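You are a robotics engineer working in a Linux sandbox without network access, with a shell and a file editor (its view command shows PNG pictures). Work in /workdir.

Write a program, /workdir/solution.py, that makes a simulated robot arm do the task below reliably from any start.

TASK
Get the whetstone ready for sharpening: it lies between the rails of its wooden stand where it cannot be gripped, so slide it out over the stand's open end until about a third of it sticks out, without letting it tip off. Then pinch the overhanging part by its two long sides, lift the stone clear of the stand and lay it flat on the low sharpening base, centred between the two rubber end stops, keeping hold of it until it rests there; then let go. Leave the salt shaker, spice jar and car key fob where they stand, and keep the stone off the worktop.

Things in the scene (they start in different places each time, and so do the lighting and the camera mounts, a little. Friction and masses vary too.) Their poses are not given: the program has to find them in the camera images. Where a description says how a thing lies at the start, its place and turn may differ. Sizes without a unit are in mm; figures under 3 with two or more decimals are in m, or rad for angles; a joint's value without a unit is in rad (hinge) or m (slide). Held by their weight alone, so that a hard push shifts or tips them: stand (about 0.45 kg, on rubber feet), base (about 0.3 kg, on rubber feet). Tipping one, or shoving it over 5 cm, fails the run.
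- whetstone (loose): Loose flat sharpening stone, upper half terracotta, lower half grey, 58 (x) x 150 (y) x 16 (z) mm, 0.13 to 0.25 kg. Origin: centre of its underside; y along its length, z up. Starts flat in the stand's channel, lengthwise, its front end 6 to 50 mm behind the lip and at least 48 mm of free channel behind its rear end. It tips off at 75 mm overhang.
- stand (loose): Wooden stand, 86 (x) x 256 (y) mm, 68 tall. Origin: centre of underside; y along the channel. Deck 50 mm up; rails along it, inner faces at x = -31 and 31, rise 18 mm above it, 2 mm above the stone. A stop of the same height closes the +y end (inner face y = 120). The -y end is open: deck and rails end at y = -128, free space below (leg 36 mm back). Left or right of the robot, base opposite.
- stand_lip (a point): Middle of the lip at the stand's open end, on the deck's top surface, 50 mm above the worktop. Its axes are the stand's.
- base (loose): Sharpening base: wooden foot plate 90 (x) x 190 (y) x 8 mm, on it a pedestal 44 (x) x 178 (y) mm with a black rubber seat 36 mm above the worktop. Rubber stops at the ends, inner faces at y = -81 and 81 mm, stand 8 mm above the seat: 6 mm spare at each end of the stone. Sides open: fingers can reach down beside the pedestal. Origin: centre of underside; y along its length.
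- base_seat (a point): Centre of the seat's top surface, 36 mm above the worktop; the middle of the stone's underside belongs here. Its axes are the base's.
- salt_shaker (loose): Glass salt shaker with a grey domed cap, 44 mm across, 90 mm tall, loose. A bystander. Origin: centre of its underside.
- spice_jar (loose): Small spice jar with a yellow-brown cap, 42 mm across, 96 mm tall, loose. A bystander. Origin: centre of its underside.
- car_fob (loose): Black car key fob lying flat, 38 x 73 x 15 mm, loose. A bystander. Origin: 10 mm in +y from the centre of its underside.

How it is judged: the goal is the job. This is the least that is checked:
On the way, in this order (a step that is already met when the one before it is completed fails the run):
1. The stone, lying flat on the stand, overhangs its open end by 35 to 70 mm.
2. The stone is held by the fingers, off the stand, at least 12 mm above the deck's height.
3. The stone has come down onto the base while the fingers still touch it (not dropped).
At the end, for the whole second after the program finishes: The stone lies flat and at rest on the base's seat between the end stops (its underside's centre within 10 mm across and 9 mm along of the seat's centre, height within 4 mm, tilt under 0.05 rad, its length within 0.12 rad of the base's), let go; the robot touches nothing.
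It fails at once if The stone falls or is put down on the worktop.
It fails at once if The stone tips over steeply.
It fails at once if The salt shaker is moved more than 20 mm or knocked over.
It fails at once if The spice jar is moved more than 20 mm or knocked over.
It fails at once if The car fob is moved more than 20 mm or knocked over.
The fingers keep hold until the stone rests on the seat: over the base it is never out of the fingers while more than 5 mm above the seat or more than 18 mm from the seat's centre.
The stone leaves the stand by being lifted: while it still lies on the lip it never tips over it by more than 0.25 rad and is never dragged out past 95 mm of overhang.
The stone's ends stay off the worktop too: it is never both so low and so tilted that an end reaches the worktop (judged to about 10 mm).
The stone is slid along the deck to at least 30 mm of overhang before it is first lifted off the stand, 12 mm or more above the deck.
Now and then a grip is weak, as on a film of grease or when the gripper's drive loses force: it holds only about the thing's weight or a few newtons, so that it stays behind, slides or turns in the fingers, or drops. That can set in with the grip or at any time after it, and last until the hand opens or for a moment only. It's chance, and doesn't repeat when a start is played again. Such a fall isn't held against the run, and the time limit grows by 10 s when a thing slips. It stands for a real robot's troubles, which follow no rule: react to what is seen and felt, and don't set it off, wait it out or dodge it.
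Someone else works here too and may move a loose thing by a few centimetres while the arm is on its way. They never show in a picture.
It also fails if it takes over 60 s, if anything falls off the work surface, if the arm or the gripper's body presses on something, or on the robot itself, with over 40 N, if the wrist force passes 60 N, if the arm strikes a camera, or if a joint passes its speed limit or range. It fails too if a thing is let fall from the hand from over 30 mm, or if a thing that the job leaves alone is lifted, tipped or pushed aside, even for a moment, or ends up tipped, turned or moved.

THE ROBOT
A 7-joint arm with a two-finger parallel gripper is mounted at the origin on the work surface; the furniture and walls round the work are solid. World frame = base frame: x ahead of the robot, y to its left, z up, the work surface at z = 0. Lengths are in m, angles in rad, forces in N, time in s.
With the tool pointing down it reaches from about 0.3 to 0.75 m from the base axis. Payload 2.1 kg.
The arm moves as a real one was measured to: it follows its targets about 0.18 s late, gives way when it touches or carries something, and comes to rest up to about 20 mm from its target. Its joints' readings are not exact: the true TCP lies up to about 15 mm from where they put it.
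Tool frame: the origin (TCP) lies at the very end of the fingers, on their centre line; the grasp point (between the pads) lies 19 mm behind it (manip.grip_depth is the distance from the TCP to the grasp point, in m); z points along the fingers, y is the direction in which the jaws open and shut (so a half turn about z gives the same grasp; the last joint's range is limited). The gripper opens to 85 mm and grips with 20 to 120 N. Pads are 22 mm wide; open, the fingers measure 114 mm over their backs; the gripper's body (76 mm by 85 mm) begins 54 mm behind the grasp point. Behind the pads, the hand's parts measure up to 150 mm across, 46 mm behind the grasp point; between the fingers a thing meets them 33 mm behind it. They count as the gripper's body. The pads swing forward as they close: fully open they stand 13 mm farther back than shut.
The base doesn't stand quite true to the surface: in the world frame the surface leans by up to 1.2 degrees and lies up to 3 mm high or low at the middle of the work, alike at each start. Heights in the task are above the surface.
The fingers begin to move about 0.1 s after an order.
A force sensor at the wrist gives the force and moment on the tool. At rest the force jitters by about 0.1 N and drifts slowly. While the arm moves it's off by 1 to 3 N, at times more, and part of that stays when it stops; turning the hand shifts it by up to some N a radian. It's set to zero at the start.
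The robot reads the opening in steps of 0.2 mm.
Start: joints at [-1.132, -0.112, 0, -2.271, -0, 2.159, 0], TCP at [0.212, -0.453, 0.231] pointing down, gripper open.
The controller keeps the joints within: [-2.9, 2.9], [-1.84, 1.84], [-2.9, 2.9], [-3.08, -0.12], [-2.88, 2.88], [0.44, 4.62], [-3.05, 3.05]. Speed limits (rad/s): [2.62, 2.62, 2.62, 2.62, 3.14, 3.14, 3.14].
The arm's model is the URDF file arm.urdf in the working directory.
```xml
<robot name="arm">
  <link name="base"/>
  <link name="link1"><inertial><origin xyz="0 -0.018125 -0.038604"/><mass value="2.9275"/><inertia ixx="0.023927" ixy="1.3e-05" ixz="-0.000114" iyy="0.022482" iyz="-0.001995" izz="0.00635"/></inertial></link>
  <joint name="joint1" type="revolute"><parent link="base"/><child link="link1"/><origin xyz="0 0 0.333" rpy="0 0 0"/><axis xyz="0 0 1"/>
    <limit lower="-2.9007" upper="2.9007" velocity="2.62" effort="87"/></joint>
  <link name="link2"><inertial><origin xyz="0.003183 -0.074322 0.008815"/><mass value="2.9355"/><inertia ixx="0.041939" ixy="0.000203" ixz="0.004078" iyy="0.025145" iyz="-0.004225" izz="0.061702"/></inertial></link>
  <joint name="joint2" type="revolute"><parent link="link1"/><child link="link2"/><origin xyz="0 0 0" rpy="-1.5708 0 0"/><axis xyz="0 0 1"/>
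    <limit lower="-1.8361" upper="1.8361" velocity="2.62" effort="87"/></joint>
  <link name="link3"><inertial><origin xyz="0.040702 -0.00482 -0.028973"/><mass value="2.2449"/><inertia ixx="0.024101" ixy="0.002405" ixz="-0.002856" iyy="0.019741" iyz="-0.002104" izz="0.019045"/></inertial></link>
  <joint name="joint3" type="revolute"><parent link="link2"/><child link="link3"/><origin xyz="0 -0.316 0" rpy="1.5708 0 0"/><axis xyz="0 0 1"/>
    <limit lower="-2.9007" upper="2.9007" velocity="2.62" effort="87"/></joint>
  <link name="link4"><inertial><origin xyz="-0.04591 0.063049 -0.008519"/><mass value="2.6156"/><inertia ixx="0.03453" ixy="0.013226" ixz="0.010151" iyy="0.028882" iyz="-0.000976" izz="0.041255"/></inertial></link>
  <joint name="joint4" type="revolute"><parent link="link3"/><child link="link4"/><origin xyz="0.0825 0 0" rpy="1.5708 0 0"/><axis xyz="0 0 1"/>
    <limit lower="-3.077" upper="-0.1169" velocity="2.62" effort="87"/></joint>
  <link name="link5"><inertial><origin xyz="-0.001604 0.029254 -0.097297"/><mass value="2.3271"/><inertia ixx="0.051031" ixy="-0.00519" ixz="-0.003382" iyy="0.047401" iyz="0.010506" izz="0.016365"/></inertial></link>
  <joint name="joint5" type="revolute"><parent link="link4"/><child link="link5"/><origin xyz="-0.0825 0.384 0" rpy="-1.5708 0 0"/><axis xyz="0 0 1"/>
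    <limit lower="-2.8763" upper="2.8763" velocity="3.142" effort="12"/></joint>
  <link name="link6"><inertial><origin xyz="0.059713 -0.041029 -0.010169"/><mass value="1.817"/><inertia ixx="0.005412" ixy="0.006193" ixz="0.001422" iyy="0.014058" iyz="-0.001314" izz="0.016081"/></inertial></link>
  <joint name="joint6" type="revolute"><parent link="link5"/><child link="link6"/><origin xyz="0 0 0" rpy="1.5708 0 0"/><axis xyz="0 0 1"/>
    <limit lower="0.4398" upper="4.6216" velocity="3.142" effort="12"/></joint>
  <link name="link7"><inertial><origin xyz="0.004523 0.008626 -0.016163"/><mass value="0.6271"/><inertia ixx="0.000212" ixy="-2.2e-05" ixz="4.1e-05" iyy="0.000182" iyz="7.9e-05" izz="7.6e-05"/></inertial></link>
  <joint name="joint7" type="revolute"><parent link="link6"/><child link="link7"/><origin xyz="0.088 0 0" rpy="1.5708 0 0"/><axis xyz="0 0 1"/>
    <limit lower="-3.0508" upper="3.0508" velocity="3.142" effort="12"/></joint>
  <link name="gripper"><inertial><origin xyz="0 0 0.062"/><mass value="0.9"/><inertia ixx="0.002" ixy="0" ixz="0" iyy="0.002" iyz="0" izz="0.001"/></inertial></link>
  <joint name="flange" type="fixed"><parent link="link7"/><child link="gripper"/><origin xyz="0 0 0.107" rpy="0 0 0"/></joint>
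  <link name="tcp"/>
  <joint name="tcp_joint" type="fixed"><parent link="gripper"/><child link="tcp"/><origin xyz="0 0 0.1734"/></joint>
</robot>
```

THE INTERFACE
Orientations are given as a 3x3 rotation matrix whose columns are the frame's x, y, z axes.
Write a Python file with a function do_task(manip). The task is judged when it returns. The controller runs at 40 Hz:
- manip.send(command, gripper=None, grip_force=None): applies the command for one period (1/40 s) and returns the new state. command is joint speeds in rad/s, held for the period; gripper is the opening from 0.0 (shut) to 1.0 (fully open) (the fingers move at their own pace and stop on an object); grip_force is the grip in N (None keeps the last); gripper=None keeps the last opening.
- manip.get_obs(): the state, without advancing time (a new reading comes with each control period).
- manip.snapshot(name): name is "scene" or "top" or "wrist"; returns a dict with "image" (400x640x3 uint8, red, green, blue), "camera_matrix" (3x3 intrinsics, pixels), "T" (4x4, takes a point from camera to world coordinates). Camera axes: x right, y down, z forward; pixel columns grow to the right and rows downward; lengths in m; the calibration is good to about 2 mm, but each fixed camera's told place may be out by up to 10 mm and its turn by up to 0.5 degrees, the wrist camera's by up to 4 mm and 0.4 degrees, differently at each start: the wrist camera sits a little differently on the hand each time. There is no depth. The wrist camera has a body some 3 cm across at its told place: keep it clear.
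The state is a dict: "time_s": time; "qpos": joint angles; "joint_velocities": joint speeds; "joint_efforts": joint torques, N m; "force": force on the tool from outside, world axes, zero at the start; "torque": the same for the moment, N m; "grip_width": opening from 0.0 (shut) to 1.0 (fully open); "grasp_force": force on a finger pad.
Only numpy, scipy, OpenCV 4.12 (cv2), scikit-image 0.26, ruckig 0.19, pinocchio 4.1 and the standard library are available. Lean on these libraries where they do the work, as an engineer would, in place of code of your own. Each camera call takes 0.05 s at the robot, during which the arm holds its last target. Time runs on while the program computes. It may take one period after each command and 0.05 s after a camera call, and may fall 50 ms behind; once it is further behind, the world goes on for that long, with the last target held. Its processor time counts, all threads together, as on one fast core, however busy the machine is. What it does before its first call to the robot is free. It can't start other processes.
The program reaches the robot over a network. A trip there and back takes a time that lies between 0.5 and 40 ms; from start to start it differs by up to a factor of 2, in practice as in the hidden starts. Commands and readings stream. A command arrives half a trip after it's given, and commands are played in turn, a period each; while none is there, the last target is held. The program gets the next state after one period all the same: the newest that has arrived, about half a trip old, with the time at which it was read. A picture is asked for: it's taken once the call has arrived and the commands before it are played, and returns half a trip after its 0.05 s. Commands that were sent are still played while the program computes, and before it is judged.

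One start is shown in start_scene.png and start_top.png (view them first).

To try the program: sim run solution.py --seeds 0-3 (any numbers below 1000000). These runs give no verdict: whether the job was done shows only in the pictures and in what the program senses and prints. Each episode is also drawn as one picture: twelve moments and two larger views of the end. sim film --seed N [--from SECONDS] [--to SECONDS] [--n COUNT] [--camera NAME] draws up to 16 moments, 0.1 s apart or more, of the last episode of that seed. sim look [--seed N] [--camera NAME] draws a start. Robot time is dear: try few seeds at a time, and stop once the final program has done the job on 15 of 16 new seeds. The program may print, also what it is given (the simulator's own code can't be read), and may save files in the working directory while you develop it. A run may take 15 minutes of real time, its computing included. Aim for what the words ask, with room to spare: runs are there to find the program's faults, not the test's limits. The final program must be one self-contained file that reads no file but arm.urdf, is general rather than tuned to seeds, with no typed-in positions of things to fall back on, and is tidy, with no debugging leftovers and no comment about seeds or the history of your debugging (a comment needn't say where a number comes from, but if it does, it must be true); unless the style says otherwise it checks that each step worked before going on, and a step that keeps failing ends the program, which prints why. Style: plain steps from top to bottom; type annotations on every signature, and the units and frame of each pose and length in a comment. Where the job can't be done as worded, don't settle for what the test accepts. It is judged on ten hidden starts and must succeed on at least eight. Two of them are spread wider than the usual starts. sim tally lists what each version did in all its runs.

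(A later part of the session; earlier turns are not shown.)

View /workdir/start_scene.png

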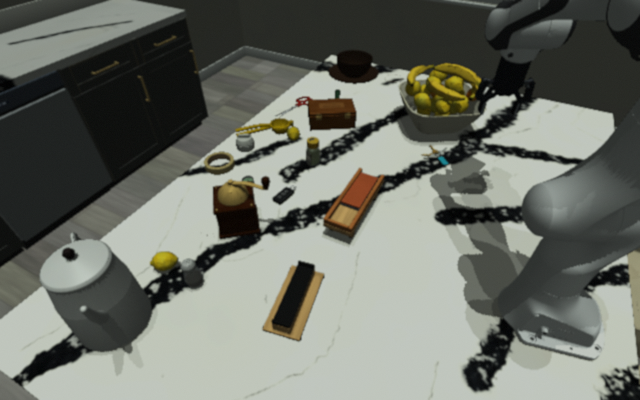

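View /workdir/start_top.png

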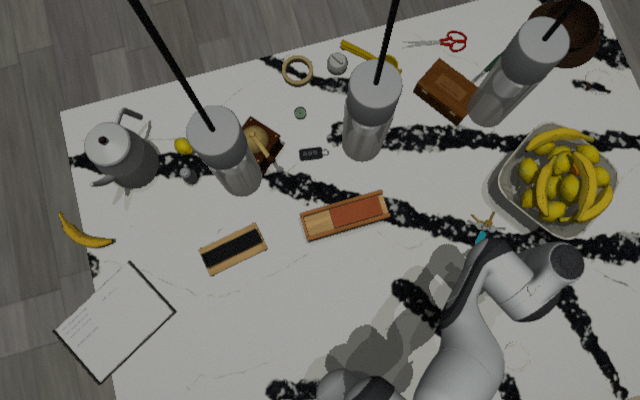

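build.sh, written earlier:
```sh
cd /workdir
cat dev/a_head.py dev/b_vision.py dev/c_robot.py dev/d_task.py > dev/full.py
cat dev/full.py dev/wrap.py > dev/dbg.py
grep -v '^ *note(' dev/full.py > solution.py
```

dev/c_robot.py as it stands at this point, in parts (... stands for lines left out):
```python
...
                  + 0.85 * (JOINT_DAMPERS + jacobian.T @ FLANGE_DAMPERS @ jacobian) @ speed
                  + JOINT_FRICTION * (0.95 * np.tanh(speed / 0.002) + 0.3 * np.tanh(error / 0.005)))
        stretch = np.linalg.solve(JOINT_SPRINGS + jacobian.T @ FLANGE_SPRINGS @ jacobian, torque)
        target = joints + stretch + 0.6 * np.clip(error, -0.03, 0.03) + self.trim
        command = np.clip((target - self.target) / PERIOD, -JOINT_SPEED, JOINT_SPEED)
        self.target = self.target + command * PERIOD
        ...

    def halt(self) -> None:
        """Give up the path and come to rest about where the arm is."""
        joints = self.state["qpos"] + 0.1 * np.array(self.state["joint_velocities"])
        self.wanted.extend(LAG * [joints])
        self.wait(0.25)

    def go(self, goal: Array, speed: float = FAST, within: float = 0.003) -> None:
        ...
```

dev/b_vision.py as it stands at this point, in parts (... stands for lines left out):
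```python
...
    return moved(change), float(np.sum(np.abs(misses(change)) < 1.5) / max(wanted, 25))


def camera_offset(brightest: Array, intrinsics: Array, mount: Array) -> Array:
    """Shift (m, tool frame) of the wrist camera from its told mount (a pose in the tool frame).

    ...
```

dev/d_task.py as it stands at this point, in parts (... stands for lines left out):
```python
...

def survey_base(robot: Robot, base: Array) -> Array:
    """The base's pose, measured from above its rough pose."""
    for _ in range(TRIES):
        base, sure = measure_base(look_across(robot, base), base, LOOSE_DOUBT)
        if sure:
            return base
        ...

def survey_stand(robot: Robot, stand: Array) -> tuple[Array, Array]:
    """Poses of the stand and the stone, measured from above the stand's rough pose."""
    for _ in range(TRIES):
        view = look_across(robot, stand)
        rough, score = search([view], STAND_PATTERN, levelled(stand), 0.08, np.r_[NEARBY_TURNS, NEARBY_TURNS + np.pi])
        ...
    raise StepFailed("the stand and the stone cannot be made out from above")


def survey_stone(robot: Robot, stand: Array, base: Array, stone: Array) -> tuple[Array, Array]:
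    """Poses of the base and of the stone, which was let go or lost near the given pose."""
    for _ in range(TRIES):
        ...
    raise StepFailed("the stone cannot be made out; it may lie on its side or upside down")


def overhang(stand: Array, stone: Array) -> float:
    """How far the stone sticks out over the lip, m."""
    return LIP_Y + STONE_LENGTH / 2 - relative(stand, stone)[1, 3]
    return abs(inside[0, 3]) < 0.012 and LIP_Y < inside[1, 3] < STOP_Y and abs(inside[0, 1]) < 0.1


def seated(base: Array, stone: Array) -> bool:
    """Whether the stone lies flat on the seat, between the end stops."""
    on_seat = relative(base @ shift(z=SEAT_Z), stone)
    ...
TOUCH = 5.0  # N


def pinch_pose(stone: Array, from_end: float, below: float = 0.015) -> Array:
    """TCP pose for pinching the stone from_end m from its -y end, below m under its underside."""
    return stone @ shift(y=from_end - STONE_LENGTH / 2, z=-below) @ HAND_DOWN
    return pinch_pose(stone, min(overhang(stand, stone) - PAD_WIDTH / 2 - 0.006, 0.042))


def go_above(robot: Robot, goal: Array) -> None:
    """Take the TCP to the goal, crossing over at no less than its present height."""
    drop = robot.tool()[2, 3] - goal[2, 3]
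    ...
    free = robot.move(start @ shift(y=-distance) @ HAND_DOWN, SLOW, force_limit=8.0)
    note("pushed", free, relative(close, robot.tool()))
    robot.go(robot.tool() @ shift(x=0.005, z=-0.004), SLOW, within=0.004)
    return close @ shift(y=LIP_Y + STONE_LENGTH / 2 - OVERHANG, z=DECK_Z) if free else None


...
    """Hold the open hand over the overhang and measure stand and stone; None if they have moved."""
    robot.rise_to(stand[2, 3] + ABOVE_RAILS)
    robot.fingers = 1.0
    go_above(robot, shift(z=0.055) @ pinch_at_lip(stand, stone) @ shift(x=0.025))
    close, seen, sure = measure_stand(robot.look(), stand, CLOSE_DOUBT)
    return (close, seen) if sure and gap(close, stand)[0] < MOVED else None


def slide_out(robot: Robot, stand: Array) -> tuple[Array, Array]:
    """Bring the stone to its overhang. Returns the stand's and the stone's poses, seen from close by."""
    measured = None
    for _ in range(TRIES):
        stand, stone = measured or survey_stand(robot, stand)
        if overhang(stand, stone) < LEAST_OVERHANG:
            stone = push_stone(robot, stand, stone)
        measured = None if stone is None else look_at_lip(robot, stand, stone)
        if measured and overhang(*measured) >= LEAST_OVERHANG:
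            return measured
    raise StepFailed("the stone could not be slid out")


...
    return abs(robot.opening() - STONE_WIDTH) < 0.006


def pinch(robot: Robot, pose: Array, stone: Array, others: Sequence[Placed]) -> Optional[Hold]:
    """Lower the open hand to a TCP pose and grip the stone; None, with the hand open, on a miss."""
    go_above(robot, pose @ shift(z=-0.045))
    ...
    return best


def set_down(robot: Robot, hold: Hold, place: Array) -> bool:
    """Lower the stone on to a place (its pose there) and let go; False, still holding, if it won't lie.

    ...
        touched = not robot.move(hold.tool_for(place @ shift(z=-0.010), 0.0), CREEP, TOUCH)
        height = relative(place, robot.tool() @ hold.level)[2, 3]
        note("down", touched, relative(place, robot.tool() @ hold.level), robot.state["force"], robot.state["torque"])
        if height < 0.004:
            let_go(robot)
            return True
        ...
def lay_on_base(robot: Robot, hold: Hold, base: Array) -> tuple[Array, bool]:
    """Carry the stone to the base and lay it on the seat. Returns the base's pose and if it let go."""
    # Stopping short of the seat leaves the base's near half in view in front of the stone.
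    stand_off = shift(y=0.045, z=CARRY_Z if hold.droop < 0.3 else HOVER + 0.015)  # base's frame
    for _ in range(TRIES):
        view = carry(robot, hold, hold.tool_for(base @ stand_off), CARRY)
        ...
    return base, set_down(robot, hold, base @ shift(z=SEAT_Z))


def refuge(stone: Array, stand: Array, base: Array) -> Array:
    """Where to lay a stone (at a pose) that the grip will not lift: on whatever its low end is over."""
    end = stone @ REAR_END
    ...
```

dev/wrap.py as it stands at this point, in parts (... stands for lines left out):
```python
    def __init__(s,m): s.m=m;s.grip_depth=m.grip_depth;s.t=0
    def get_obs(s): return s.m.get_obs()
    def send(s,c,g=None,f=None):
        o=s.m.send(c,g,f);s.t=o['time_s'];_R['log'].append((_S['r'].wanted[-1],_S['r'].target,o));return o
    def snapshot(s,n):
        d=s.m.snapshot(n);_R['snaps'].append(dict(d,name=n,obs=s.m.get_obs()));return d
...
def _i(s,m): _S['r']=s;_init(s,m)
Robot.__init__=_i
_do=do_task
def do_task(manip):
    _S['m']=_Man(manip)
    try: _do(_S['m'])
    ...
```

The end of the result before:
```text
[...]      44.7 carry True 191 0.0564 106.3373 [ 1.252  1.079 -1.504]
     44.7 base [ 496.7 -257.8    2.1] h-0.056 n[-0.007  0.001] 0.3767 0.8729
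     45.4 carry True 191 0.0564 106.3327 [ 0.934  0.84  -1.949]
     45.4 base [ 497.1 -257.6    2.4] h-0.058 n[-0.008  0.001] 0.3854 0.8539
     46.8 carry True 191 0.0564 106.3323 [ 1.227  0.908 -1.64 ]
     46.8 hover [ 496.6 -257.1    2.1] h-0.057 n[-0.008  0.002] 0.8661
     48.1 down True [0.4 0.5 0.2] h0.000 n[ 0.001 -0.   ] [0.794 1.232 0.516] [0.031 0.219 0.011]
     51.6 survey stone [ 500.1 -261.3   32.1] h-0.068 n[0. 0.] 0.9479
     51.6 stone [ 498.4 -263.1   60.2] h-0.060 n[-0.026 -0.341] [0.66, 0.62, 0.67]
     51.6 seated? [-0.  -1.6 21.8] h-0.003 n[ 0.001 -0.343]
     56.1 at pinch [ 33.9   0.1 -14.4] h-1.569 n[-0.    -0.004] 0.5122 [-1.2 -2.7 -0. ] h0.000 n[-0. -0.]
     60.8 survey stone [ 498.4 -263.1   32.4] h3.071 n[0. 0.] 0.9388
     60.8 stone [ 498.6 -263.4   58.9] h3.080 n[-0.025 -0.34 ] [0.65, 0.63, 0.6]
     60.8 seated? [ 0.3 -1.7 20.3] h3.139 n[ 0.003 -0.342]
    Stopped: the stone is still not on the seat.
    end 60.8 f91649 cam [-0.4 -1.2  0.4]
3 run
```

```bash
cd /workdir; python3 - <<'E'
import pickle,numpy as np
L=pickle.load(open('data/run_f91649.pkl','rb'))['log']
for a,b in((16.3,20.3),(28.6,31.6)):
    print([(round(l[2]['time_s'],2),round(l[2]['grasp_force']),round(l[2]['grip_width']*85,1),round(l[2]['force'][2],1)) for l in L if a<l[2]['time_s']<b][::3].__repr__().replace('np.float64',''))
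L=pickle.load(open('data/run_1e8c31.pkl','rb'))['log']
print([(round(l[2]['time_s'],2),l[2]['force'].round(0)) for l in L if np.linalg.norm(l[2]['force'])>8])
E
python3 dev/plot.py 1e8c31 15 27
```

View /workdir/p.png

```text
[(16.32, 0, 84.9, (0.1)), (16.39, 0, 84.9, (0.1)), (16.47, 0, 79.4, (0.0)), (16.54, 0, 69.4, (0.0)), (16.62, 0, 58.7, (0.1)), (16.69, 106, 56.4, (-0.1)), (16.84, 106, 56.4, (1.2)), (16.92, 33, 57.4, (0.4)), (16.99, 26, 57.4, (-1.3)), (17.07, 26, 57.4, (-0.9)), (17.14, 26, 57.4, (-1.3)), (17.3, 26, 57.4, (-1.1)), (17.38, 26, 57.4, (-1.1)), (18.01, 26, 57.4, (-1.1)), (18.08, 26, 57.4, (-1.2)), (18.16, 26, 57.4, (-1.6)), (18.23, 26, 57.4, (-1.3)), (18.31, 26, 57.4, (-1.2)), (18.38, 26, 57.4, (-1.2)), (18.46, 26, 57.4, (-1.5)), (18.53, 26, 57.4, (-2.0)), (18.61, 25, 57.4, (-1.4)), (18.68, 25, 57.4, (-2.3)), (18.76, 25, 57.4, (-2.2)), (18.83, 25, 57.4, (-2.3)), (18.91, 25, 57.4, (-3.1)), (18.98, 25, 57.4, (-1.5)), (19.06, 25, 57.4, (-1.1)), (19.13, 25, 57.4, (-1.3)), (19.21, 25, 57.4, (-1.6)), (19.28, 25, 57.4, (-1.7)), (19.36, 25, 57.4, (-1.4)), (19.43, 25, 57.4, (-1.3)), (19.51, 25, 57.4, (-1.6)), (19.58, 25, 57.4, (-2.0)), (19.66, 25, 57.4, (-1.4)), (19.73, 25, 57.4, (-1.2)), (19.81, 26, 57.4, (4.9)), (19.88, 26, 57.4, (1.6)), (19.96, 26, 57.4, (1.7)), (20.03, 26, 57.4, (1.6)), (20.11, 26, 57.4, (1.7)), (20.18, 0, 59.9, (0.2)), (20.26, 0, 70.2, (-0.2))]
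[(28.62, 0, 84.9, (0.2)), (28.69, 0, 79.4, (0.1)), (28.77, 0, 69.4, (0.1)), (28.84, 0, 58.7, (0.3)), (28.92, 106, 56.4, (0.8)), (29.07, 106, 56.4, (1.5)), (29.14, 19, 57.5, (0.2)), (29.22, 5, 57.7, (-1.0)), (29.29, 5, 57.7, (-0.3)), (29.37, 5, 57.7, (-0.4)), (29.52, 5, 57.7, (-0.3)), (29.59, 5, 57.7, (-0.4)), (30.23, 5, 57.7, (-0.2)), (30.31, 5, 57.7, (-0.2)), (30.38, 5, 57.7, (0.5)), (30.46, 5, 57.9, (0.5)), (30.53, 4, 57.9, (0.2)), (30.61, 4, 57.9, (0.4)), (30.68, 5, 57.9, (0.3)), (30.76, 5, 57.9, (0.2)), (30.83, 5, 57.9, (0.1)), (30.91, 5, 57.9, (0.3)), (30.98, 5, 57.9, (-0.3)), (31.06, 5, 57.9, (0.1)), (31.13, 5, 57.9, (-0.1)), (31.21, 5, 57.9, (0.1)), (31.28, 5, 57.9, (0.1)), (31.36, 5, 57.9, (0.2)), (31.43, 5, 57.9, (-0.0)), (31.51, 0, 60.2, (0.0)), (31.58, 0, 70.6, (0.1))]
[(10.63, array([-6.,  1., 18.])), (10.68, array([-4.,  1.,  8.])), (10.71, array([-4.,  1.,  7.])), (10.73, array([-4.,  1.,  8.])), (33.3, array([-7.,  1., 11.])), (33.35, array([-9., -2., 27.])), (38.46, array([-6., -3., 23.]))]
```

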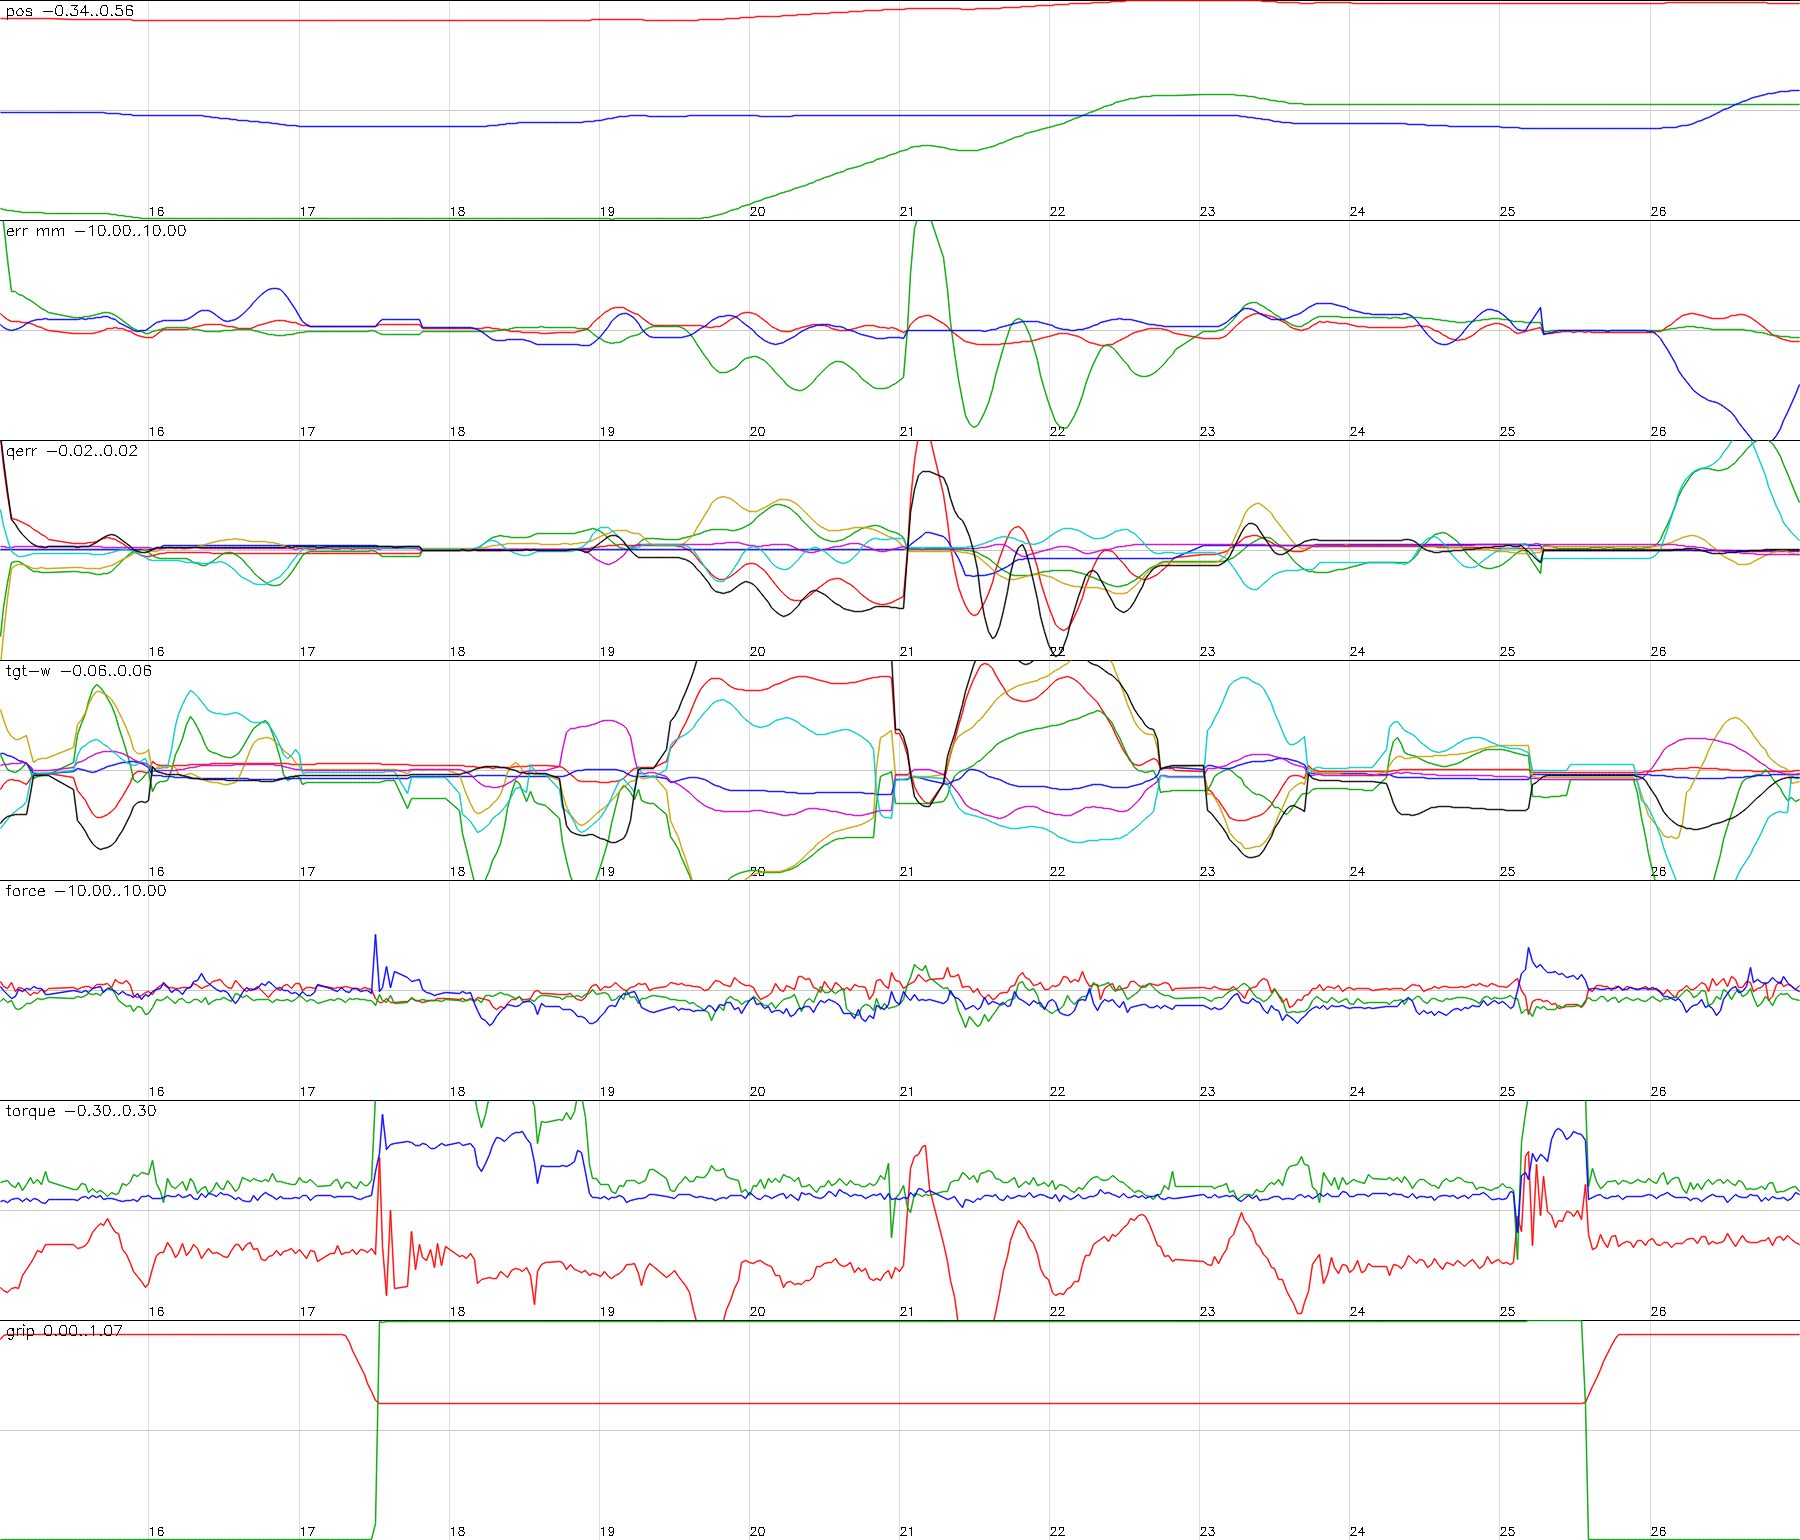

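```bash
cd /workdir; python3 - <<'E'
s=open('dev/c_robot.py').read()
s=s.replace("0.6 * np.clip(error","0.45 * np.clip(error").replace("+ 0.1 * np.array(self.state[\"joint_vel","+ 0.14 * np.array(self.state[\"joint_vel").replace("self.wait(0.25)","self.wait(0.3)")
open('dev/c_robot.py','w').write(s)

s=open('dev/b_vision.py').read()
s=s.replace('''def camera_offset(''','''def red_cover(view: View) -> Callable[[Array], float]:
    """A score for poses of the stone: how much red, and how little else, its upper half would cover."""
    coarse = np.dstack(np.meshgrid(np.arange(0, 640, 2), np.arange(0, 400, 2)))  # pixels
    clear = np.isinf(view.cast(coarse.reshape(-1, 2), [])[1]).reshape(coarse.shape[:2])
    evidence = ((likeness(view.chroma[::2, ::2], TERRACOTTA) - 0.5) * clear).astype(np.float32)
    lower, upper, _ = STONE[0]
    corners = np.array(list(product(*zip(lower, upper))))  # m, stone's frame

    def cover(pose: Array) -> float:
        outline = cv2.convexHull((8 * view.project(apply(pose, corners))).astype(np.int32))  # 1/16 of a cell
        mask = cv2.fillConvexPoly(np.zeros(evidence.shape, np.uint8), outline, 1, shift=4)
        return cv2.mean(evidence, mask)[0] * cv2.countNonZero(mask)

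    return cover


def camera_offset(''')
open('dev/b_vision.py','w').write(s)

s=open('dev/d_task.py').read()
def rep(a,b,new):
    global s
    i=s.index(a);j=s.index(b,i) if b else len(s);s=s[:i]+new+s[j:]
rep('def survey_stone','def overhang','''def survey_stone(robot: Robot, stand: Array, base: Array, stone: Array) -> Array:
    """The pose of the stone, which was let go or lost near the given pose."""
    for _ in range(TRIES):
        first = look_across(robot, stone)
        plane = levelled(stone)
        plane[2, 3] = base[2, 3] + 0.03
        stone, score = search([first], STONE_PATTERN, plane, 0.15, np.arange(-np.pi / 2, np.pi / 2, 0.06), 0.004)
        note("survey stone", stone, score)
        if score < 0.15:
            stone = find_roughly(robot, STONE_PATTERN, "stone")
            continue
        if in_channel(stand, stone):
            return stone

        # It may lie flat on anything or lean on it; a second picture from one side tells which.
        beside = max((stone @ shift(y=side) for side in (-0.05, 0.05)), key=lambda pose: gap(pose, plane)[0])
        views = [first, look_across(robot, beside)]
        cover = red_cover(views[1])
        fits = [fit(views, STONE, stone @ shift(z=height - 0.03) @ turn(x=lean), (0.02, 0.02, 0.01, 0.1, 0.02, 0.1),
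                    [(STAND, stand), (BASE, base)], (12, 6, 3))
                for height, lean in ((0.0, 0.0), (END_STOP_Z, 0.0), (RAIL_Z, 0.0), (0.03, -0.4), (0.03, 0.4))]
        found, agreement = max(fits, key=lambda result: cover(result[0]) * (1 + result[1]))
        note("stone", found, [(round(f[1], 2), round(cover(f[0]))) for f in fits], view=views[1], scene=[(STONE, found)])
        if agreement > 0.4:
            return found
    raise StepFailed("the stone cannot be made out; it may lie on its side or upside down")


''')
rep('def seated','\n\n# ------','''def seated(robot: Robot, base: Array) -> bool:
    """Look whether the stone lies on the seat, in line with it and between the end stops."""
    view = look_across(robot, base)
    base, _ = fit([view], BASE, base, CLOSE_DOUBT, [(STONE, base @ shift(z=SEAT_Z))])
    seat = base @ shift(z=SEAT_Z)
    stone, agreement = fit([view], STONE, seat, (0.01, 0.01, 0.001, 0.002, 0.002, 0.05), [(BASE, base)])
    across, along, _ = relative(seat, stone)[:3, 3]  # m
    note("seated?", relative(seat, stone), agreement, view=view, scene=[(BASE, base), (STONE, stone)])
    return agreement > 0.5 and abs(across) < 0.006 and abs(along) < 0.0055 and gap(seat, stone)[1] < 0.07
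''')
rep('def pinch_pose','def go_above','''def pinch_offset(from_end: float, below: float = 0.015) -> Array:
    """TCP pose, stone's frame, for a pinch from_end m from the -y end and below m under the underside."""
    return shift(y=from_end - STONE_LENGTH / 2, z=-below) @ HAND_DOWN


def offset_at_lip(stand: Array, stone: Array) -> Array:
    """TCP pose, stone's frame, for pinching the overhang with the pads just clear of the lip."""
    return pinch_offset(min(overhang(stand, stone) - PAD_WIDTH / 2 - 0.007, 0.042))


''')
s=s.replace("shift(z=0.055) @ pinch_at_lip(stand, stone) @ shift(x=0.025)","stone @ offset_at_lip(stand, stone) @ shift(x=0.025, z=-0.055)")
s=s.replace("def slide_out(robot: Robot, stand: Array) ->","def slide_out(robot: Robot, stand: Array, stone: Optional[Array]) ->").replace('''    """Bring the stone to its overhang. Returns the stand's and the stone's poses, seen from close by."""
    measured = None
''','''    """Bring the stone to its overhang, given the rough poses (the stone's, if it is known).

    Returns the stand's and the stone's poses as seen from close by."""
    measured = None if stone is None else look_at_lip(robot, stand, stone)
''').replace('''        if overhang(stand, stone) < LEAST_OVERHANG:
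            stone = push_stone(robot, stand, stone)
        measured = None if stone is None else look_at_lip(robot, stand, stone)
        if measured and overhang(*measured) >= LEAST_OVERHANG:
            return measured
''','''        if overhang(stand, stone) < LEAST_OVERHANG:
            stone = push_stone(robot, stand, stone)
        elif measured:
            return measured
        measured = None if stone is None else look_at_lip(robot, stand, stone)
''').replace("    for _ in range(TRIES):\n        stand, stone = measured or","    for _ in range(TRIES + 1):\n        stand, stone = measured or")
rep('def pinch(robot','def set_down','''def pinch(robot: Robot, stone: Array, offset: Array, others: Sequence[Placed]) -> Optional[Hold]:
    """Grip the stone with the TCP at an offset (stone's frame). None, with the hand open, on a miss."""
    go_above(robot, stone @ offset @ shift(z=-0.04))
    seen, agreement = fit([robot.look()], STONE, stone, (0.008, 0.008, 0.002, 0.002, 0.002, 0.015), others)
    note("above pinch", agreement, relative(stone, seen))
    if agreement < 0.35 or gap(seen, stone)[0] > MOVED or not robot.move(seen @ offset, SLOW, TOUCH):
        return None
    along, _, down = relative(robot.tool(), seen)[:3, 3]  # m, tool frame
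    robot.set_fingers(0.0)

    # The pads square the stone up; just how far along and how high it sits is measured.
    view = robot.look()
    squared = robot.tool() @ shift(along, 0.0, down) @ np.linalg.inv(HAND_DOWN)
    seen, agreement = fit([view], STONE, squared, (0.001, 0.003, 0.001, 1e-4, 1e-4, 0.002), others)
    note("held", relative(robot.tool(), seen), agreement, front_row(view), robot.state["force"], robot.state["grasp_force"], view=view, scene=[(STONE, seen)])
    if not has_stone(robot) or agreement < 0.3:
        robot.set_fingers(1.0)
        return None
    robot.load = STONE_WEIGHT
    return Hold(relative(robot.tool(), seen), 0.0, front_row(view))


def pinch_where_it_lies(robot: Robot, stand: Array, base: Array, stone: Array) -> Optional[Hold]:
    """Grip a stone that is out of the stand's channel, near its higher end if it leans."""
    lean = stone[2, 1]  # rise of the +y end per m
    if lean > 0.1 or (lean > -0.1 and stone[:3, 1] @ stand[:3, 1] < 0):
        stone = stone @ HALF_TURN
    if tilt(relative(base, stone)) < 0.1:
        stone = base @ levelled(relative(base, stone))
    height = relative(base, stone @ shift(y=-0.037))[2, 3]  # m of its underside above the worktop
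    offset = pinch_offset(0.038, float(np.clip(height - 0.016, -0.002, 0.015)))
    return pinch(robot, stone, offset, [(STAND, stand), (BASE, base)])


def unmoved(robot: Robot, hold: Hold, view: View) -> bool:
    """Whether the stone still sits in the fingers as it did."""
    return has_stone(robot) and abs(front_row(view) - hold.front_row) <= 4


def lifts_firmly(robot: Robot, hold: Hold) -> bool:
    """Raise the hand a little and tell whether the stone comes along in a firm grip."""
    def weak() -> bool:
        return robot.state["grasp_force"] < FIRM_GRIP / 2

    robot.move(shift(z=0.018) @ robot.tool(), SLOW, 2 * TOUCH, 0.003, alarm=weak)
    view = robot.look()
    note("lift", front_row(view), robot.opening(), robot.state["grasp_force"], robot.state["force"], view=view, scene=[(STONE, robot.tool() @ hold.stone())])
    return unmoved(robot, hold, view) and not weak()


def carry(robot: Robot, hold: Hold, goal: Array, speed: float, within: float = 0.003) -> View:
    """Take the TCP to the goal and a wrist picture there, stopping to look whenever something is felt."""
    def alarm() -> bool:
        return robot.jolt > 0.25 or robot.state["grasp_force"] < squeeze / 2

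    for _ in range(2 * TRIES):
        # Long crossings keep away from the far side of the worktop, where tall things stand.
        start, squeeze = robot.tool(), robot.state["grasp_force"]
        bow = np.clip((start[0, 3] + goal[0, 3]) / 2 - 0.57, 0.0, 0.2 * abs(goal[1, 3] - start[1, 3]))
        arrived = robot.move(goal, speed, TOUCH + 2, within, bow, alarm)
        view = robot.look()
        note("carry", arrived, front_row(view), robot.opening(), robot.state["grasp_force"], robot.state["force"], view=view, scene=[(STONE, robot.tool() @ hold.stone())])
        if not unmoved(robot, hold, view):
            raise Slipped
        if arrived:
            return view
    raise StepFailed("the stone keeps running into something")


def measure_slip(robot: Robot, hold: Hold) -> Hold:
    """How the stone sits in the fingers now that it may have swung down or slid along."""
    view = robot.look()
    if unmoved(robot, hold, view) or not has_stone(robot):
        return hold
    cover, tool, row = red_cover(view), robot.tool(), front_row(view)
    best = max((Hold(shift(x=slide) @ hold.level, droop, row)
                for droop in np.arange(0.0, 1.25, 0.03) for slide in np.arange(-0.018, 0.035, 0.0015)),
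               key=lambda candidate: cover(tool @ candidate.stone()))
    note("slip", best.droop, best.level, cover(tool @ best.stone()), tool @ best.stone() @ REAR_END, view=view, scene=[(STONE, robot.tool() @ best.stone())])
    note("scene", view=robot.look("scene"), scene=[(STONE, robot.tool() @ best.stone())])
    return best


''')
s=s.replace("height < 0.004","height < 0.005").replace("z=CARRY_Z if hold.droop < 0.3 else HOVER + 0.015","z=CARRY_Z")
rep('def refuge','def do_task','''def refuge(stone: Array, stand: Array, base: Array) -> Optional[Array]:
    """Where to lay a stone (at a pose) for a new grip: on what its low end is on, or None if that hangs free."""
    end = stone @ REAR_END
    on_stand, on_base = relative(stand, end)[:3, 3], relative(base, end)[:3, 3]  # m
    if abs(on_stand[0]) < 0.06 and LIP_Y < on_stand[1] < 0.2 and on_stand[2] > DECK_Z / 2:
        return stone_at_overhang(stand)
    if abs(on_base[0]) < 0.04 and -0.09 < on_base[1] < 0.16 and on_base[2] > SEAT_Z / 2:
        return base @ shift(z=SEAT_Z)
    if on_base[2] > 0.025:
        return None

    # That end is down on the worktop: draw it towards the robot until the fingers have room.
    place = base @ shift(z=-on_base[2]) @ levelled(relative(base, end)) @ np.linalg.inv(REAR_END)
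    while any(np.all(np.abs(relative(thing, place)[:2, 3]) < room)
              for thing, room in ((stand, (0.115, 0.22)), (base, (0.115, 0.19)))):
        place = shift(x=-0.01) @ place
    return place


def deliver(robot: Robot, hold: Hold, stand: Array, base: Array) -> tuple[Array, Array]:
    """Take the gripped stone to the base or, if the grip gives way, to where it can be gripped anew.

    Returns the base's pose and roughly the stone's, with the hand open."""
    if base[:3, 1] @ robot.tool()[:3, 0] < 0:
        base = base @ HALF_TURN
    for _ in range(TRIES):
        if has_stone(robot) and not lifts_firmly(robot, hold):
            hold = measure_slip(robot, hold)
            place = refuge(robot.tool() @ hold.stone(), stand, base)
            note("refuge", place)
            if has_stone(robot) and place is not None and set_down(robot, hold, place):
                return base, place
        if not has_stone(robot):
            let_go(robot)
            return base, robot.tool() @ hold.stone()
        try:
            end = relative(base, robot.tool() @ hold.stone() @ REAR_END)
            raised = base @ shift(z=max(0.0, CARRY_Z - end[2, 3])) @ levelled(end) @ np.linalg.inv(REAR_END)
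            carry(robot, hold, hold.tool_for(raised), 2 * SLOW, within=0.01)
            base, done = lay_on_base(robot, hold, base)
            if done:
                return base, base @ shift(z=SEAT_Z)
        except Slipped:
            hold = measure_slip(robot, hold)
    raise StepFailed("the stone could not be laid down")


# ---------------------------------------------------------------- the job

def do_job(robot: Robot) -> None:
    """Slide the stone out, then grip it and take it to the base until it is seen to lie on the seat."""
    robot.look()
    stand = find_roughly(robot, STAND_PATTERN, "stand")
    base = survey_base(robot, find_roughly(robot, BASE_PATTERN, "base"))
    stone = None
    for _ in range(TRIES + 2):
        if stone is None or in_channel(stand, stone):
            stand, stone = slide_out(robot, stand, stone)
            hold = pinch(robot, stone, offset_at_lip(stand, stone), [(STAND, stand)])
        else:
            hold = pinch_where_it_lies(robot, stand, base, stone)
        if hold is not None:
            base, stone = deliver(robot, hold, stand, base)
            if gap(base @ shift(z=SEAT_Z), stone)[0] < MOVED and seated(robot, base):
                return
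        if not in_channel(stand, stone) or relative(stand, stone)[2, 3] > DECK_Z + 0.008:
            stone = survey_stone(robot, stand, base, stone)
    raise StepFailed("the stone is still not on the seat")


''')
s=s.replace("close @ shift(y=LIP_Y + STONE_LENGTH / 2 - OVERHANG, z=DECK_Z) if free","stone_at_overhang(close) if free").replace("def pinch_offset",'''def stone_at_overhang(stand: Array) -> Array:
    """The stone's pose once it has been slid out."""
    return stand @ shift(y=LIP_Y + STONE_LENGTH / 2 - OVERHANG, z=DECK_Z)


def pinch_offset''',1)
open('dev/d_task.py','w').write(s)

s=open('dev/wrap.py').read()
s=s.replace("        o=s.m.send(c,g,f);","""        r=_S['r']
        if EMU and r.load>0 and 't0' not in _S: _S['t0']=s.t
        if EMU and 't0' in _S and not _S.get('over'):
            if g==1.0: _S['over']=1
            elif EMU[0]<s.t-_S['t0']<EMU[0]+EMU[1]:
                if 'on' not in _S: _S['on']=1;print(f'{s.t:5.1f} EMULATED weak grip',EMU)
                g=EMU[2]/85
        o=s.m.send(c,g,f);""").replace("_R=dict(","EMU=None\n_R=dict(")
open('dev/wrap.py','w').write(s)
E
cat > dev/emu.sh <<'E'
# usage: emu.sh seed start duration width
cd /workdir; sed "s/^EMU=None/EMU=($2,$3,$4)/" dev/dbg.py > dev/emu.py; sim run dev/emu.py --seeds $1 | awk '/^seed|peaks/{print} /held/{p=1} p||/Stopped|Trace|end /{print}' | grep -v drawn | cut -c1-200
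E
sh dev/build.sh; sh dev/emu.sh 6 2.6 99 57.8;  sh dev/emu.sh 10 2.6 0.3 57.8
```

```text
seed 6: ran (49.28 s, 1.87 s of it while the program computed)
  peaks (forces smoothed over 0.04 s; joint_speed as a share of its limit): {'wrist_N': 9.02, 'joint_speed': 0.49}
     16.9 held [ 40.7  -0.4 -14.2] h-1.571 n[-0. -0.] 0.9273 192 [-0.661 -1.019  1.745] 105.9362
     17.4 lift 191 0.0577 3.4936 [-0.675 -0.695 -0.188]
     17.4 refuge [507.9  83.5  56. ] h-0.059 n[-0.007 -0.004]
     18.7 down False [ 0.3  0.1 -8.4] h0.000 n[-0.003 -0.   ] [-0.68  -0.649  0.585] [-0.062  0.076 -0.029]
     20.7 stand [514.5 191.7   5.7] h-0.060 n[-0.007 -0.004] 0.8000 [   1.1 -106.3   50.1] h0.003 n[-0.  0.] 0.9733 0.0533
     21.5 above pinch 0.9178 [-0.5  2.2  0.6] h0.003 n[-0.  0.]
     23.0 held [ 40.6  -0.5 -14.6] h-1.571 n[-0. -0.] 0.8909 191 [-1.424 -0.616  1.132] 105.9236
     23.7 lift 192 0.0562 106.0476 [-0.674 -0.645 -1.014]
     24.4 carry True 191 0.0562 106.0058 [-0.468 -0.968 -1.31 ]
     25.2 carry False 195 0.0560 109.8556 [-0.365 -0.944 -0.6  ]
     26.6 carry True 195 0.0560 109.9228 [-0.716 -0.246 -1.567]
     26.6 base [ 550.7 -153.6    4.1] h-0.074 n[-0.01   0.002] 0.3304 0.8240
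     27.9 carry True 195 0.0560 109.9229 [-0.67  -0.81  -1.536]
     27.9 hover [ 550.1 -152.9    3.3] h-0.074 n[-0.01   0.002] 0.8624
     28.7 down True [ 0.8 -1.6 14.8] h-0.003 n[-0.003  0.001] [-2.503 -0.552  1.457] [0.271 0.558 0.187]
     29.8 down True [ 1.8 -1.9 14.3] h0.002 n[-0.007  0.003] [-2.959 -0.016  2.771] [0.623 0.65  0.241]
     31.0 lift 195 0.0560 110.1769 [-0.585 -0.452 -1.249]
     31.7 carry True 195 0.0560 110.1856 [-0.947 -0.654 -1.808]
     32.5 carry True 195 0.0560 110.1849 [-0.523 -0.707 -1.322]
     32.5 base [ 550.9 -153.5    3.7] h-0.074 n[-0.01   0.002] 0.3633 0.8409
     33.9 carry True 195 0.0560 110.1851 [-0.668 -0.771 -0.997]
     33.9 hover [ 550.1 -153.     3.2] h-0.073 n[-0.01   0.002] 0.8739
     34.6 down True [ 1.4 -0.6 14.6] h-0.001 n[-0.002  0.001] [-2.724  0.392  2.393] [0.536 0.615 0.237]
     35.8 down True [ 2.1 -0.7 14.2] h0.004 n[-0.005  0.002] [-3.1    0.191  3.275] [0.654 0.723 0.268]
     37.0 lift 195 0.0560 110.1769 [-0.696 -0.945 -1.461]
     37.8 carry True 195 0.0560 110.1827 [-0.609 -0.839 -1.768]
     38.6 carry True 195 0.0560 110.1831 [-0.667 -0.869 -1.315]
     38.6 base [ 550.9 -153.5    3.8] h-0.073 n[-0.011  0.002] 0.3741 0.8409
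     39.6 carry True 195 0.0560 110.1820 [-1.008 -0.967 -1.428]
     39.6 hover [ 550.1 -153.     3.3] h-0.074 n[-0.011  0.003] 0.8559
     40.5 down True [ 1.1 -0.3 14.5] h0.000 n[-0.002  0.001] [-3.151 -0.112  2.404] [0.436 0.676 0.236]
     41.6 down True [ 1.3 -0.4 13.9] h0.002 n[-0.003  0.001] [-3.949  0.327  3.55 ] [0.769 0.843 0.322]
     42.9 lift 195 0.0560 110.1664 [-0.519 -0.631 -1.28 ]
     43.5 carry True 195 0.0560 110.1705 [-0.576 -0.76  -1.654]
     44.4 carry True 195 0.0560 110.1703 [-0.513 -0.729 -1.697]
     44.4 base [ 550.9 -153.5    3.8] h-0.073 n[-0.012  0.002] 0.3721 0.8523
     45.4 carry True 195 0.0560 110.1654 [-0.355 -0.588 -1.458]
     45.4 hover [ 550.2 -153.     3.2] h-0.075 n[-0.012  0.003] 0.8559
     46.4 down True [ 1.3 -0.5 14.6] h0.002 n[-0.002  0.001] [-2.577  0.269  2.267] [0.572 0.636 0.244]
     47.5 down True [ 1.4 -0.5 14.2] h0.002 n[-0.003  0.001] [-2.928  0.161  3.471] [0.681 0.692 0.278]
    Stopped: the stone could not be laid down.
    end 47.9 fd2ef8 cam [0.8 1.2 2.4]
1 run
seed 10: ran (46.03 s, 1.68 s of it while the program computed)
  peaks (forces smoothed over 0.04 s; joint_speed as a share of its limit): {'wrist_N': 14.19, 'joint_speed': 0.48}
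     17.1 held [ 38.8  -0.3 -13.9] h-1.571 n[-0. -0.] 0.9643 192 [ 0.562 -0.356  1.263] 106.0146
     17.8 lift 192 0.0562 106.0502 [ 0.46  -0.361 -1.668]
     18.4 carry True 192 0.0562 106.0580 [ 0.338 -0.581 -1.779]
     19.7 EMULATED weak grip (2.6, 0.3, 57.8)
     20.1 carry False 216 0.0562 105.8099 [-0.319  0.807  0.453]
     20.1 slip 0.4800 [ 40.3  -0.3 -13.9] h-1.571 n[-0. -0.] 1298.5856 [ 551.9 -174.5   42.5] h0.176 n[-0.087  0.455]
     20.1 scene
     21.1 lift 216 0.0562 106.2548 [ 0.516 -0.433 -1.787]
     21.9 carry True 216 0.0562 106.2287 [ 0.58  -0.558 -1.84 ]
     22.5 carry True 216 0.0562 106.2230 [ 0.643 -0.442 -1.584]
     22.5 base [ 568.9 -275.1    3.5] h0.180 n[-0.007 -0.   ] 0.5585 0.8839
     23.8 carry True 216 0.0562 106.2269 [ 0.479 -0.338 -1.666]
     23.8 hover [ 568.1 -274.5    3.6] h0.179 n[-0.007 -0.   ] 0.8649
     25.0 arc 0.4800 [ 0.189 -0.121 -2.037] 106.2253
     25.6 arc 0.2400 [-1.051  1.145  2.503] 106.4371
     26.7 down True [ 0.8  6.5 50.9] h0.005 n[ 0.001 -0.006] [-1.364  1.823  3.036] [1.074 0.724 0.165]
     27.8 down True [ 0.8  6.5 51.3] h0.004 n[ 0.001 -0.007] [-0.352  0.747  1.935] [0.652 0.356 0.055]
     29.0 lift 216 0.0562 106.2824 [ 0.512 -0.274 -1.77 ]
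     29.8 carry True 216 0.0562 106.2607 [ 0.446 -0.513 -1.813]
     31.0 carry True 216 0.0562 106.2015 [ 0.157 -0.254 -1.6  ]
     31.0 base [ 569.1 -275.     3.7] h0.177 n[-0.008 -0.   ] 0.5653 0.8707
     32.0 carry True 216 0.0562 106.1996 [ 0.521 -0.417 -1.852]
     32.0 hover [ 568.1 -274.5    3.5] h0.178 n[-0.008 -0.   ] 0.8663
     33.2 arc 0.4800 [ 0.075 -0.602 -2.101] 106.1758
     33.8 arc 0.2400 [-1.006  0.917  2.4  ] 106.4492
     35.0 down True [ 1.1  7.  51.8] h0.005 n[ 0.001 -0.005] [-0.256  0.708  1.415] [0.466 0.291 0.039]
     36.0 down True [ 1.2  6.6 51.4] h0.004 n[ 0.    -0.005] [-0.952  1.138  2.476] [0.766 0.489 0.084]
     37.3 lift 216 0.0562 106.2865 [ 0.339 -0.105 -1.516]
     38.1 carry True 216 0.0562 106.2854 [ 0.37  -0.353 -1.776]
     39.3 carry True 216 0.0562 106.2357 [ 0.315 -0.287 -1.688]
     39.3 base [ 569.  -275.     3.7] h0.180 n[-0.009 -0.   ] 0.5654 0.8707
     40.3 carry True 216 0.0562 106.2342 [ 0.407 -0.755 -1.67 ]
     40.3 hover [ 568.1 -274.5    3.5] h0.179 n[-0.009 -0.   ] 0.8607
     41.5 arc 0.4800 [ 0.142 -0.656 -2.023] 106.2208
     42.1 arc 0.2400 [-0.983  0.693  2.454] 106.4550
     43.3 down True [ 1.2  7.1 51.8] h0.003 n[ 0.001 -0.006] [0.006 0.521 0.987] [0.429 0.255 0.028]
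     44.3 down True [ 1.2  6.7 51.4] h0.003 n[-0.    -0.005] [-0.748  1.15   2.443] [0.782 0.508 0.09 ]
    Stopped: the stone could not be laid down.
    end 44.7 bfd45c cam [-1.6 -2.4 -2.4]
1 run
```

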